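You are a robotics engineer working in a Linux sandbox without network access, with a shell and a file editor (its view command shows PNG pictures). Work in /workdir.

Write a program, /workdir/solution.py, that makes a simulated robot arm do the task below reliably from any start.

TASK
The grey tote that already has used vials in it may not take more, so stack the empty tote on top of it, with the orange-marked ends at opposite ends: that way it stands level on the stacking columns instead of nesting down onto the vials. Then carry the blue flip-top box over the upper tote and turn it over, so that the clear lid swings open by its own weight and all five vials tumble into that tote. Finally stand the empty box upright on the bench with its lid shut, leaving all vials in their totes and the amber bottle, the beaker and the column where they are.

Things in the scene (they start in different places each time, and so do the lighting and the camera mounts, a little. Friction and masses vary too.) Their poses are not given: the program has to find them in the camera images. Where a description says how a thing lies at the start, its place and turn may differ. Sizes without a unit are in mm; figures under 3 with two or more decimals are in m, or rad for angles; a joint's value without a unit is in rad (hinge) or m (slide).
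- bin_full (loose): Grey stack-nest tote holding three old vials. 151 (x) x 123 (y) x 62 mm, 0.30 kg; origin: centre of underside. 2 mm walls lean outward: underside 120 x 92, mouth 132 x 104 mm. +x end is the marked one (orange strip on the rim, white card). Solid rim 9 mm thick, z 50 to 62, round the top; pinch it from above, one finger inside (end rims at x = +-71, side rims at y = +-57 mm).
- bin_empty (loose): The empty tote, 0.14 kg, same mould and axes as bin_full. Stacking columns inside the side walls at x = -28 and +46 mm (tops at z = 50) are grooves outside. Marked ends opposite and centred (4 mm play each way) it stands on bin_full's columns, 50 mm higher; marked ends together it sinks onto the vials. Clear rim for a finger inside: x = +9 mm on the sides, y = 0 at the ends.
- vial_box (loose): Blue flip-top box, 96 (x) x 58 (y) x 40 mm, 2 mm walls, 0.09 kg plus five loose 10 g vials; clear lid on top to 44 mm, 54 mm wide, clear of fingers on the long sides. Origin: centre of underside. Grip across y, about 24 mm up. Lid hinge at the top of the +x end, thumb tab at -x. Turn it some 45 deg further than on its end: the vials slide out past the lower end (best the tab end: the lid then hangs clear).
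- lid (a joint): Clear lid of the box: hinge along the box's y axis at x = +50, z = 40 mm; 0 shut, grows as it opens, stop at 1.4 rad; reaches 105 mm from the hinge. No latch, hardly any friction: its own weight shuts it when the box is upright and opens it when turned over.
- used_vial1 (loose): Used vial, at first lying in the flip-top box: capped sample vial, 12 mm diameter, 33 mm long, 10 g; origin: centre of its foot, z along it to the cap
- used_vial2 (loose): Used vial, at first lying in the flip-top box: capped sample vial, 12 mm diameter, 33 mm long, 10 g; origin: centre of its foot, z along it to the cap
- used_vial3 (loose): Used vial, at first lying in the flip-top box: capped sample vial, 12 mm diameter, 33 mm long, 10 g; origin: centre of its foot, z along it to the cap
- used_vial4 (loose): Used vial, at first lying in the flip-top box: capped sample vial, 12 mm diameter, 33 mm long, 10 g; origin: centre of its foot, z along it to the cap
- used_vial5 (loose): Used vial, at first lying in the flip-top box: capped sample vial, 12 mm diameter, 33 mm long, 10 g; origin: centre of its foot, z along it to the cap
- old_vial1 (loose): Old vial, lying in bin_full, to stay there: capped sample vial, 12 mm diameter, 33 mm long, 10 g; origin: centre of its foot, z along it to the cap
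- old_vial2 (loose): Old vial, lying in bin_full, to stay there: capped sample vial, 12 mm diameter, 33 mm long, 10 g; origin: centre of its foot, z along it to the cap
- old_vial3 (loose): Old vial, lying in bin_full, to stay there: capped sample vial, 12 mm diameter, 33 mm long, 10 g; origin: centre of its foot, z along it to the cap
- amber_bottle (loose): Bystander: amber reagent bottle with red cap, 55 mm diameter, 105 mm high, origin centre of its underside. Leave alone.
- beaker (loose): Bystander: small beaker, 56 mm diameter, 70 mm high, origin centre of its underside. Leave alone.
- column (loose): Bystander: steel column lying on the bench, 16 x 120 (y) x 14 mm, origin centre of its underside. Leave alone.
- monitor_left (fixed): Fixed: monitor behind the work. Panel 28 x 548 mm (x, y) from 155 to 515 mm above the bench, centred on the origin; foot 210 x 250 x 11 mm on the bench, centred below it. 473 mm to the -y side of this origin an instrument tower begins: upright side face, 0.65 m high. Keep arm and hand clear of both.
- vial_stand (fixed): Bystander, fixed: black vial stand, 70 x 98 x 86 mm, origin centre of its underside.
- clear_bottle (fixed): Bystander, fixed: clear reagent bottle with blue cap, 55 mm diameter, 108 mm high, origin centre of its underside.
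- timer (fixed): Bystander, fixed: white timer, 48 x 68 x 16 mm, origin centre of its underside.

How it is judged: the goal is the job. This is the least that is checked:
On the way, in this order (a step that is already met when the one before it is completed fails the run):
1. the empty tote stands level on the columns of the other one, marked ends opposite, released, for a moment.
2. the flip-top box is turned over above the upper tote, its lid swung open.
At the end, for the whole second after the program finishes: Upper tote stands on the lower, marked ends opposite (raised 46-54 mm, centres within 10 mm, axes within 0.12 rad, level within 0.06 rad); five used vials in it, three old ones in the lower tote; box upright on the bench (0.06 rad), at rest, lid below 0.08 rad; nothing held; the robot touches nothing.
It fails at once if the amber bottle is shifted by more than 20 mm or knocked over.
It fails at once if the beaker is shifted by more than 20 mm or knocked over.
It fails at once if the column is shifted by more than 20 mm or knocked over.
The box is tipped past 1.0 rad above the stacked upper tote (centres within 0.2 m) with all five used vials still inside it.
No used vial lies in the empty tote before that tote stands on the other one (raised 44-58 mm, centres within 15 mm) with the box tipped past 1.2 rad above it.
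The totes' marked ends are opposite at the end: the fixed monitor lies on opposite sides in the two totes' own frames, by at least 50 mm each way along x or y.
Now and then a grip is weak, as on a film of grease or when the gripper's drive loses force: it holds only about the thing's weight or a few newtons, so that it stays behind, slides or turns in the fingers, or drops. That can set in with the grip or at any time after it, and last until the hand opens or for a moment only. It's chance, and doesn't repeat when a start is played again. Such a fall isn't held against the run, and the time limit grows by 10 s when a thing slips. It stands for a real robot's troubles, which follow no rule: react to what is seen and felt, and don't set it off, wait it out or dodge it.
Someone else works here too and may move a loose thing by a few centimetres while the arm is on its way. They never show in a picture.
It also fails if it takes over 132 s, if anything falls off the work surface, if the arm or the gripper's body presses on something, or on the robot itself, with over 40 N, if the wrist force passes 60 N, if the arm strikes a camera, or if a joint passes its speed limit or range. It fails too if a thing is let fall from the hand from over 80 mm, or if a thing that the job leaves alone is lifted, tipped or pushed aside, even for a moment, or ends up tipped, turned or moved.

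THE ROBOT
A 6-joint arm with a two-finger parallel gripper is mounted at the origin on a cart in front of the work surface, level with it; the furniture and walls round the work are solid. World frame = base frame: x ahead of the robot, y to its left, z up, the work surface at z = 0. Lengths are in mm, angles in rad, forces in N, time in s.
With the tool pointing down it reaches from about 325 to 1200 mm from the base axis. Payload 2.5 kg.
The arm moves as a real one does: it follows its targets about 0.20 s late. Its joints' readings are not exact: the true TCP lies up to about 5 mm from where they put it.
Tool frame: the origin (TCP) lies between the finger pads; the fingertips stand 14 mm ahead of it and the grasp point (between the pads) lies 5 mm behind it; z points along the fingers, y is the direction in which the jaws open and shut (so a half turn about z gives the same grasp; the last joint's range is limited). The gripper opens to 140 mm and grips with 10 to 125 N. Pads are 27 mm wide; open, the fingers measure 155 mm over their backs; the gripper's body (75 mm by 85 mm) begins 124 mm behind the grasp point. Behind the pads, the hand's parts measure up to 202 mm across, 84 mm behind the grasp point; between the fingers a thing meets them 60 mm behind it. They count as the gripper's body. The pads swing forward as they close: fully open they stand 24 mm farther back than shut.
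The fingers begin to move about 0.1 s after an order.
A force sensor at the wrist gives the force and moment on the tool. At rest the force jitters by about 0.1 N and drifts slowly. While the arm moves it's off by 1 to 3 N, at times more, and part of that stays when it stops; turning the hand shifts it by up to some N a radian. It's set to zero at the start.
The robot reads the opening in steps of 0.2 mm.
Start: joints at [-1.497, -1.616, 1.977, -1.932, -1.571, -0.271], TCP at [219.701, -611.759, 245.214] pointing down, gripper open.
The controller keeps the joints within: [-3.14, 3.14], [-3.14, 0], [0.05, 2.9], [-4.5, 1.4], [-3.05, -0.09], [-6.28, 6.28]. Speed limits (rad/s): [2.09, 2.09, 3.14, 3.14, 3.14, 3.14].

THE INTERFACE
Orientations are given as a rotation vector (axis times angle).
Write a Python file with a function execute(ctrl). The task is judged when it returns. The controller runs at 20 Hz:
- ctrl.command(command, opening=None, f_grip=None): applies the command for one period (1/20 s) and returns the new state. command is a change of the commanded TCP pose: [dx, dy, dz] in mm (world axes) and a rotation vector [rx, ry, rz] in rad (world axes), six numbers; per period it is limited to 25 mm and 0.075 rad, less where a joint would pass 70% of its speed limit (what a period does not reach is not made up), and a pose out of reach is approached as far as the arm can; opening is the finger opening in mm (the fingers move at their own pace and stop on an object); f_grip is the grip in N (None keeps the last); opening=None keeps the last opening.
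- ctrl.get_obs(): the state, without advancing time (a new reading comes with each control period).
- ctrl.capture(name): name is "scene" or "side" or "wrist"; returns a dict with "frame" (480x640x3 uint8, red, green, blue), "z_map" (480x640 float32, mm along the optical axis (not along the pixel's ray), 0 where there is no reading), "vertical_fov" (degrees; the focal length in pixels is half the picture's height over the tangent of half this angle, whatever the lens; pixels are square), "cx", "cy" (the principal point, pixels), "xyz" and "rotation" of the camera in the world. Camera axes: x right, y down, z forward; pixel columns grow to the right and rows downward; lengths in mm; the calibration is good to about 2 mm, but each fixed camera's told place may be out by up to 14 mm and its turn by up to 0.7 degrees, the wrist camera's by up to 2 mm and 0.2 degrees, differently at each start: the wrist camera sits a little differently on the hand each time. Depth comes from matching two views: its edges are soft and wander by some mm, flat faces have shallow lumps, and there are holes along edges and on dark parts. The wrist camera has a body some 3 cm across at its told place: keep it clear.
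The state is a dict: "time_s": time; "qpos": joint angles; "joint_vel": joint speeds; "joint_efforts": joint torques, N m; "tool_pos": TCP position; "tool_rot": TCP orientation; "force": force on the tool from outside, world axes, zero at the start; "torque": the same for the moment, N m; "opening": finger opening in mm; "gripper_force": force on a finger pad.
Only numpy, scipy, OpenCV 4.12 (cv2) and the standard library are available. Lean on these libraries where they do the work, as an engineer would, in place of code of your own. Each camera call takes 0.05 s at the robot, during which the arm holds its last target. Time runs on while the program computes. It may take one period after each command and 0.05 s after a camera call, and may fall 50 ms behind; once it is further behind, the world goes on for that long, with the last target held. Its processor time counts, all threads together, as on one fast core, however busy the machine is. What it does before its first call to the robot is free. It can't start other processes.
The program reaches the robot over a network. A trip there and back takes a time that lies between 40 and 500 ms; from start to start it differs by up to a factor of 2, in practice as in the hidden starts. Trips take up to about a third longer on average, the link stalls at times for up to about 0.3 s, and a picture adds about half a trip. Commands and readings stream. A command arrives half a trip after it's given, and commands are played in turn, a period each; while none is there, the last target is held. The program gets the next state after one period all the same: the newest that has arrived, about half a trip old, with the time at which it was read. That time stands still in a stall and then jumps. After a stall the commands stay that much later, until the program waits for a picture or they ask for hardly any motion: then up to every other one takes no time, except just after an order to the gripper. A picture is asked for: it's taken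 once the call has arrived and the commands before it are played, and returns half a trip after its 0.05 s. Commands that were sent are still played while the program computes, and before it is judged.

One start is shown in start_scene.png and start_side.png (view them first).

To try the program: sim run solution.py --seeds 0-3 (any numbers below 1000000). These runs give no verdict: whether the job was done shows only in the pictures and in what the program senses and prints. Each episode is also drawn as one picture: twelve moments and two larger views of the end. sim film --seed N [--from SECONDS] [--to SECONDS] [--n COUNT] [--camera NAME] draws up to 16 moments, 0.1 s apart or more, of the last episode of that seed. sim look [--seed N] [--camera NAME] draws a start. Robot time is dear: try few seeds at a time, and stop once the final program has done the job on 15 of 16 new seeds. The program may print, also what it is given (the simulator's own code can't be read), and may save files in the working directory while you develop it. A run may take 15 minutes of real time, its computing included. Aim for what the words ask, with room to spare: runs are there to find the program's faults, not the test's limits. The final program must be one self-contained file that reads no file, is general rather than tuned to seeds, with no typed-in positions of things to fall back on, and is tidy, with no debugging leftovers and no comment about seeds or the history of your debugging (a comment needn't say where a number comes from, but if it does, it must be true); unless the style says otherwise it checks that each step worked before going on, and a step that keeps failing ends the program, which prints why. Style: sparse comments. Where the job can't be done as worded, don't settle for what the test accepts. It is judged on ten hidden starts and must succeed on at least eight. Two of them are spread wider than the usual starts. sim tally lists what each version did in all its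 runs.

View /workdir/start_scene.png

View /workdir/start_side.png

```bash
cd /workdir; ls -la; sim --help; sim run --help; sim look --help; sim film --help; nproc; python3 -V
```

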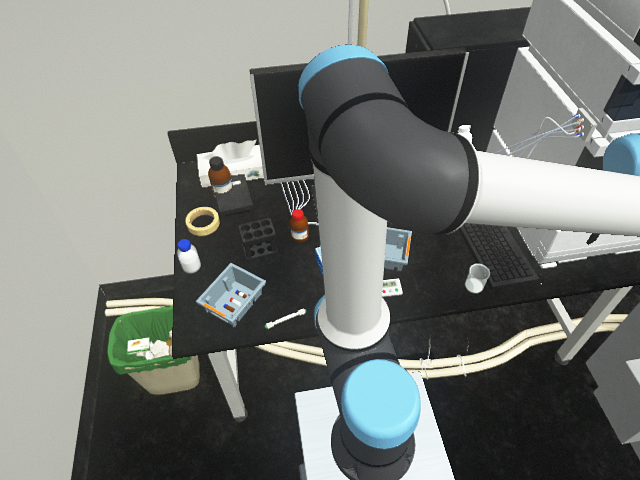

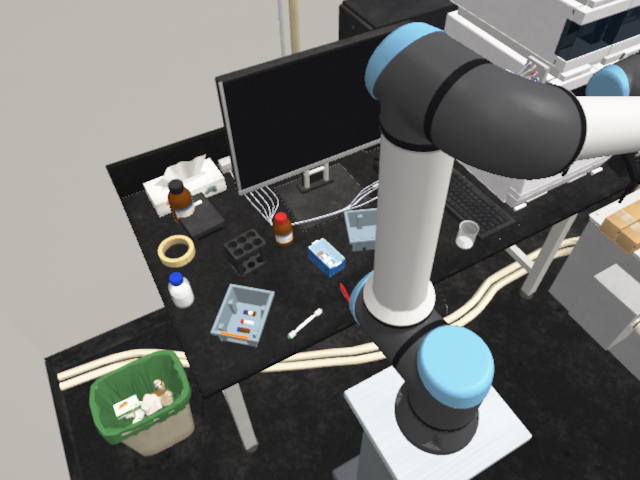

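```text
total 880
drwxr-xr-x  3 agent agent   4096 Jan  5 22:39 .
drwxr-xr-x 23 root  root    4096 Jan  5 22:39 ..
drwxr-xr-x  2 agent agent   4096 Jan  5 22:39 pics
-rw-r--r--  1 agent agent 483648 Jan  1  1970 start_scene.png
-rw-r--r--  1 agent agent 399487 Jan  1  1970 start_side.png
usage: sim [-h] {run,look,film,tally} ...

positional arguments:
  {run,look,film,tally}

options:
  -h, --help            show this help message and exit
usage: sim run [-h] [--seeds SEEDS] [--film] program

positional arguments:
  program

options:
  -h, --help     show this help message and exit
  --seeds SEEDS
  --film
usage: sim look [-h] [--seed SEED] [--camera CAMERA]

options:
  -h, --help       show this help message and exit
  --seed SEED
  --camera CAMERA
usage: sim film [-h] [--seed SEED] [--from START] [--to STOP] [--n N]
                [--camera CAMERA]

options:
  -h, --help       show this help message and exit
  --seed SEED
  --from START
  --to STOP
  --n N
  --camera CAMERA
4
Python 3.13.15
```

```bash
cd /workdir; for s in 1 2 3 4 5 6; do sim look --seed $s --camera side; done; sim look --seed 1 --camera wrist; sim look --seed 1; ls pics; sim tally
```

```text
picture: /workdir/pics/look_1.png
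picture: /workdir/pics/look_2.png
picture: /workdir/pics/look_3.png
picture: /workdir/pics/look_4.png
picture: /workdir/pics/look_5.png
picture: /workdir/pics/look_6.png
picture: /workdir/pics/look_7.png
picture: /workdir/pics/look_8.png
look_1.png
look_2.png
look_3.png
look_4.png
look_5.png
look_6.png
look_7.png
look_8.png
no runs yet
```

```bash
cd /workdir; python3 -c "
import cv2,numpy as np
I=[cv2.imread(f'pics/look_{i}.png') for i in range(1,9)]
print([i.shape for i in I])
I=[cv2.resize(i,(640,480)) for i in I]+[np.zeros((480,640,3),np.uint8)]
cv2.imwrite('m.png',np.vstack([np.hstack(I[k:k+3]) for k in (0,3,6)]))"; python3 -c "import matplotlib"; python3 -c "import mujoco"
```

View /workdir/m.png

```text
[(480, 640, 3), (480, 640, 3), (480, 640, 3), (480, 640, 3), (480, 640, 3), (480, 640, 3), (480, 640, 3), (480, 640, 3)]
Traceback (most recent call last):
  File "<string>", line 1, in <module>
    import matplotlib
ModuleNotFoundError: No module named 'matplotlib'
```

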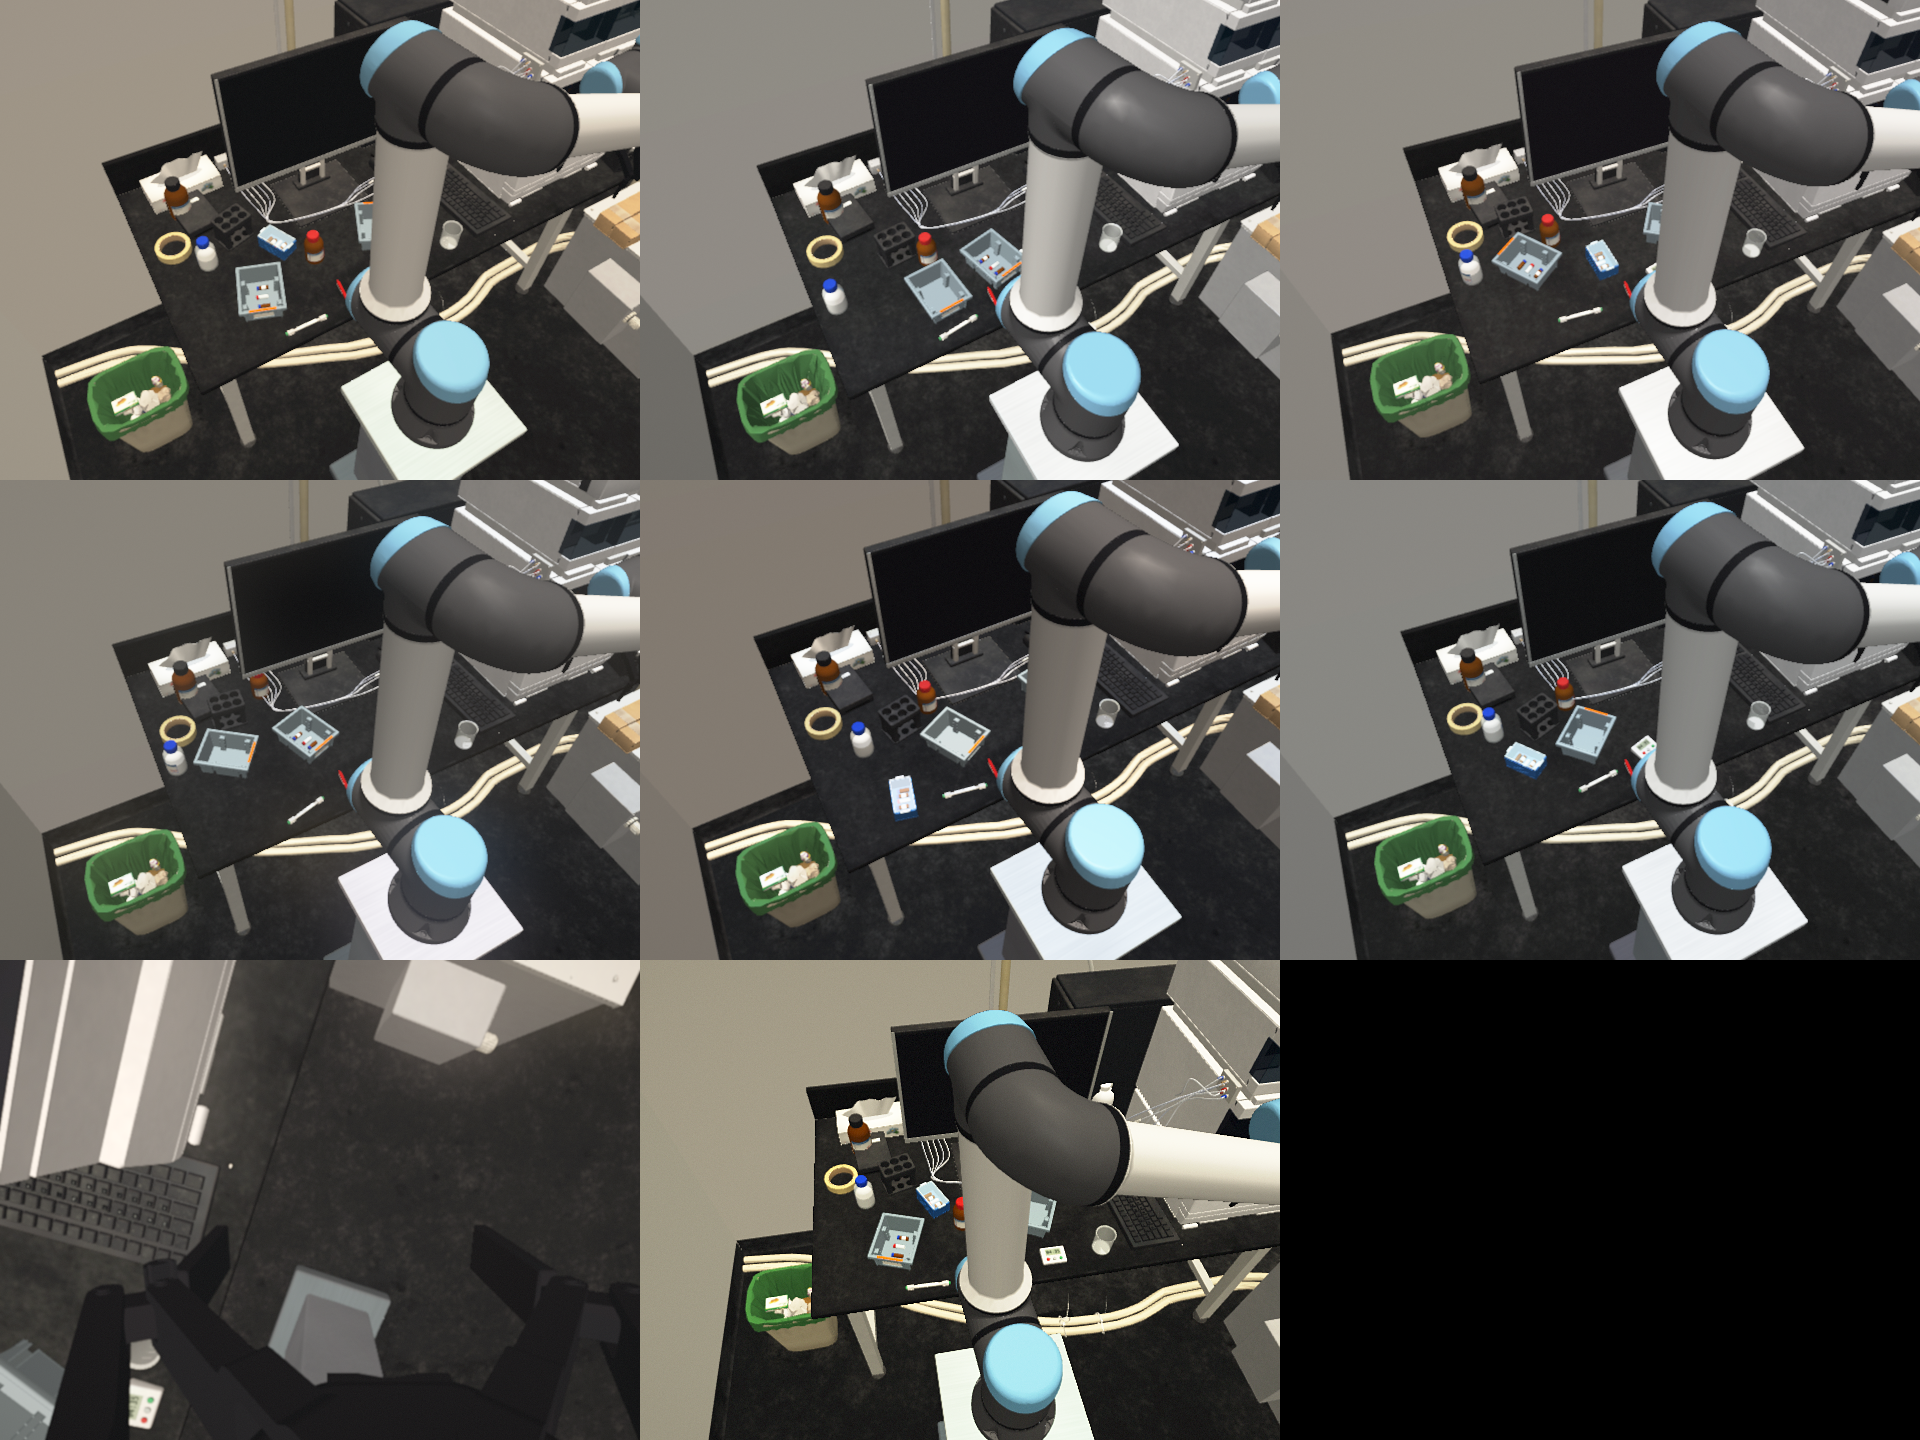

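```bash
cd /workdir; mkdir -p d; cat > probe.py <<'E'
import numpy as np, pickle
def execute(ctrl):
    o=ctrl.get_obs(); print(o)
    c={n:ctrl.capture(n) for n in ('scene','side','wrist')}
    for n in c: print(n,{k:v for k,v in c[n].items() if k not in('frame','z_map')})
    print(ctrl.get_obs())
    pickle.dump((o,c),open('d/p0.pkl','wb'))
E
sim run probe.py --seeds 1; sim tally; ls d pics
```

```text
seed 1: ran (2.6 s)
  peaks (forces smoothed over 0.04 s; joint_speed as a share of its limit): {'wrist_N': 0.05, 'joint_speed': 0.0}
  printed:
    {'time_s': 0.0, 'qpos': array([-1.49699909, -1.61629746,  1.97740092, -1.9319036 , -1.57079885,
           -0.27099744]), 'joint_vel': array([-0.00093168,  0.00044679, -0.00360752,  0.00060905,  0.00210527,
            0.00329161]), 'joint_efforts': array([ 5.08807086e-03, -4.00426152e+01, -4.46633887e+01, -4.25045446e+00,
           -1.74568513e-03,  4.37098892e-03]), 'tool_pos': array([ 219.70233304, -611.75991365,  245.21185039]), 'tool_rot': array([ 2.56958426e+00, -1.80743260e+00,  7.24590986e-07]), 'force': array([0., 0., 0.]), 'torque': array([0.00937852, 0.00625198, 0.00353393]), 'gripper_force': 0.0, 'opening': 140.049}
    scene {'vertical_fov': 52.3583723729742, 'cx': 321.355439559673, 'cy': 238.70815581712728, 'xyz': array([-305.98869138,  165.59166871, 1154.84312195]), 'rotation': array([-1.67932786,  1.99633251, -0.70013892])}
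    side {'vertical_fov': 50.417202207550574, 'cx': 322.01654102121546, 'cy': 236.86625574956196, 'xyz': array([-274.17394384,  439.19190611, 1168.68522481]), 'rotation': array([-1.34072829,  2.30938672, -0.83213424])}
    wrist {'vertical_fov': 66.75434268887224, 'cx': 321.3325144062864, 'cy': 238.23418504544023, 'xyz': array([ 261.15453632, -673.05098908,  454.29120624]), 'rotation': array([ 0.52831105, -3.04129529, -0.33311791])}
    {'time_s': 1.1, 'qpos': array([-1.49699303, -1.61629852,  1.97740466, -1.93190278, -1.57080457,
           -0.27100387]), 'joint_vel': array([-3.38022734e-03,  9.93921226e-04,  1.22635372e-03, -8.86093440e-05,
           -8.30792050e-04, -8.64420091e-04]), 'joint_efforts': array([-2.00128816e-03, -4.00406521e+01, -4.46647095e+01, -4.25117729e+00,
           -2.13228722e-03,  1.25845494e-03]), 'tool_pos': array([ 219.70388666, -611.7563321 ,  245.20996993]), 'tool_rot': array([ 2.56959479e+00, -1.80741602e+00, -9.71068461e-06]), 'force': array([-0.04413625, -0.04631923,  0.00982766]), 'torque': array([-0.00554716, -0.0003273 , -0.00222728]), 'gripper_force': 0.0, 'opening': 140.049}
1 run
version 1, probe.py: 1 runs, on seeds 1; peak wrist force 0 N, highest fall 0 mm, largest shift of a thing to be left alone 0 mm
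The program as it stands hasn't run.
d:
p0.pkl

pics:
look_1.png
look_2.png
look_3.png
look_4.png
look_5.png
look_6.png
look_7.png
look_8.png
```

```bash
cd /workdir; cat > u.py <<'E'
import numpy as np, pickle, cv2
from scipy.spatial.transform import Rotation as Rot
np.set_printoptions(precision=3,suppress=True,linewidth=150)
def cloud(c):
    z=c['z_map']; f=240/np.tan(np.radians(c['vertical_fov'])/2)
    v,u=np.mgrid[:480,:640]
    P=np.stack([(u-c['cx'])*z/f,(v-c['cy'])*z/f,z],-1)
    return P@Rot.from_rotvec(c['rotation']).as_matrix().T+c['xyz'], z>0
def fk(q,tl=0):
    d=[180.7,0,0,174.15,119.85,116.55+tl];a=[0,-612.7,-571.55,0,0,0];al=[np.pi/2,0,0,np.pi/2,-np.pi/2,0]
    T=np.eye(4)
    for i in range(6):
        c,s=np.cos(q[i]),np.sin(q[i]);ca,sa=np.cos(al[i]),np.sin(al[i])
        T=T@np.array([[c,-s*ca,s*sa,a[i]*c],[s,c*ca,-c*sa,a[i]*s],[0,sa,ca,d[i]],[0,0,0,1]])
    return T
def top(cs,x0=0,x1=1300,y0=-900,y1=700,r=2,zmax=700):
    H=np.full((int((x1-x0)/r),int((y1-y0)/r)),-100.);C=np.zeros(H.shape+(3,),np.uint8)
    for c in cs:
        P,ok=cloud(c);ok&=(P[...,0]>x0)&(P[...,0]<x1)&(P[...,1]>y0)&(P[...,1]<y1)&(P[...,2]>-50)&(P[...,2]<zmax)
        p=P[ok];col=c['frame'][ok];o=np.argsort(p[:,2]);p=p[o];col=col[o]
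        i=((x1-p[:,0])/r).astype(int);j=((y1-p[:,1])/r).astype(int)
        m=p[:,2]>H[i,j];H[i[m],j[m]]=p[m,2];C[i[m],j[m]]=col[m]
    return H,C[...,::-1].copy()
E
python3 -c "
from u import *
o,c=pickle.load(open('d/p0.pkl','rb'))
print(fk(o['qpos']));R=Rot.from_rotvec(o['tool_rot']).as_matrix();print(R)
w=c['wrist'];print(R.T@(w['xyz']-o['tool_pos']));print(R.T@Rot.from_rotvec(w['rotation']).as_matrix())
H,C=top([c['scene'],c['side'],c['wrist']],r=4)
h=cv2.applyColorMap(np.clip((H+100)/3,0,255).astype(np.uint8),cv2.COLORMAP_TURBO)
im=cv2.resize(np.hstack([C,h]),None,fx=2,fy=2,interpolation=0)
for x in range(0,1300,200): cv2.putText(im,str(x),(0,(1300-x)//2),0,.5,(255,255,255))
for y in range(-800,700,200): cv2.putText(im,'|'+str(y),((700-y)//2,640),0,.5,(255,255,255))
cv2.imwrite('m.png',im)
"
```

View /workdir/m.png

```text
[[   0.941    0.338    0.    -219.88 ]
 [   0.338   -0.941    0.     612.125]
 [   0.      -0.      -1.     474.284]
 [   0.       0.       0.       1.   ]]
[[ 0.338 -0.941 -0.   ]
 [-0.941 -0.338 -0.   ]
 [ 0.     0.    -1.   ]]
[  71.695  -18.295 -209.079]
[[-0.001 -0.976 -0.216]
 [ 1.    -0.001 -0.001]
 [ 0.    -0.216  0.976]]
```

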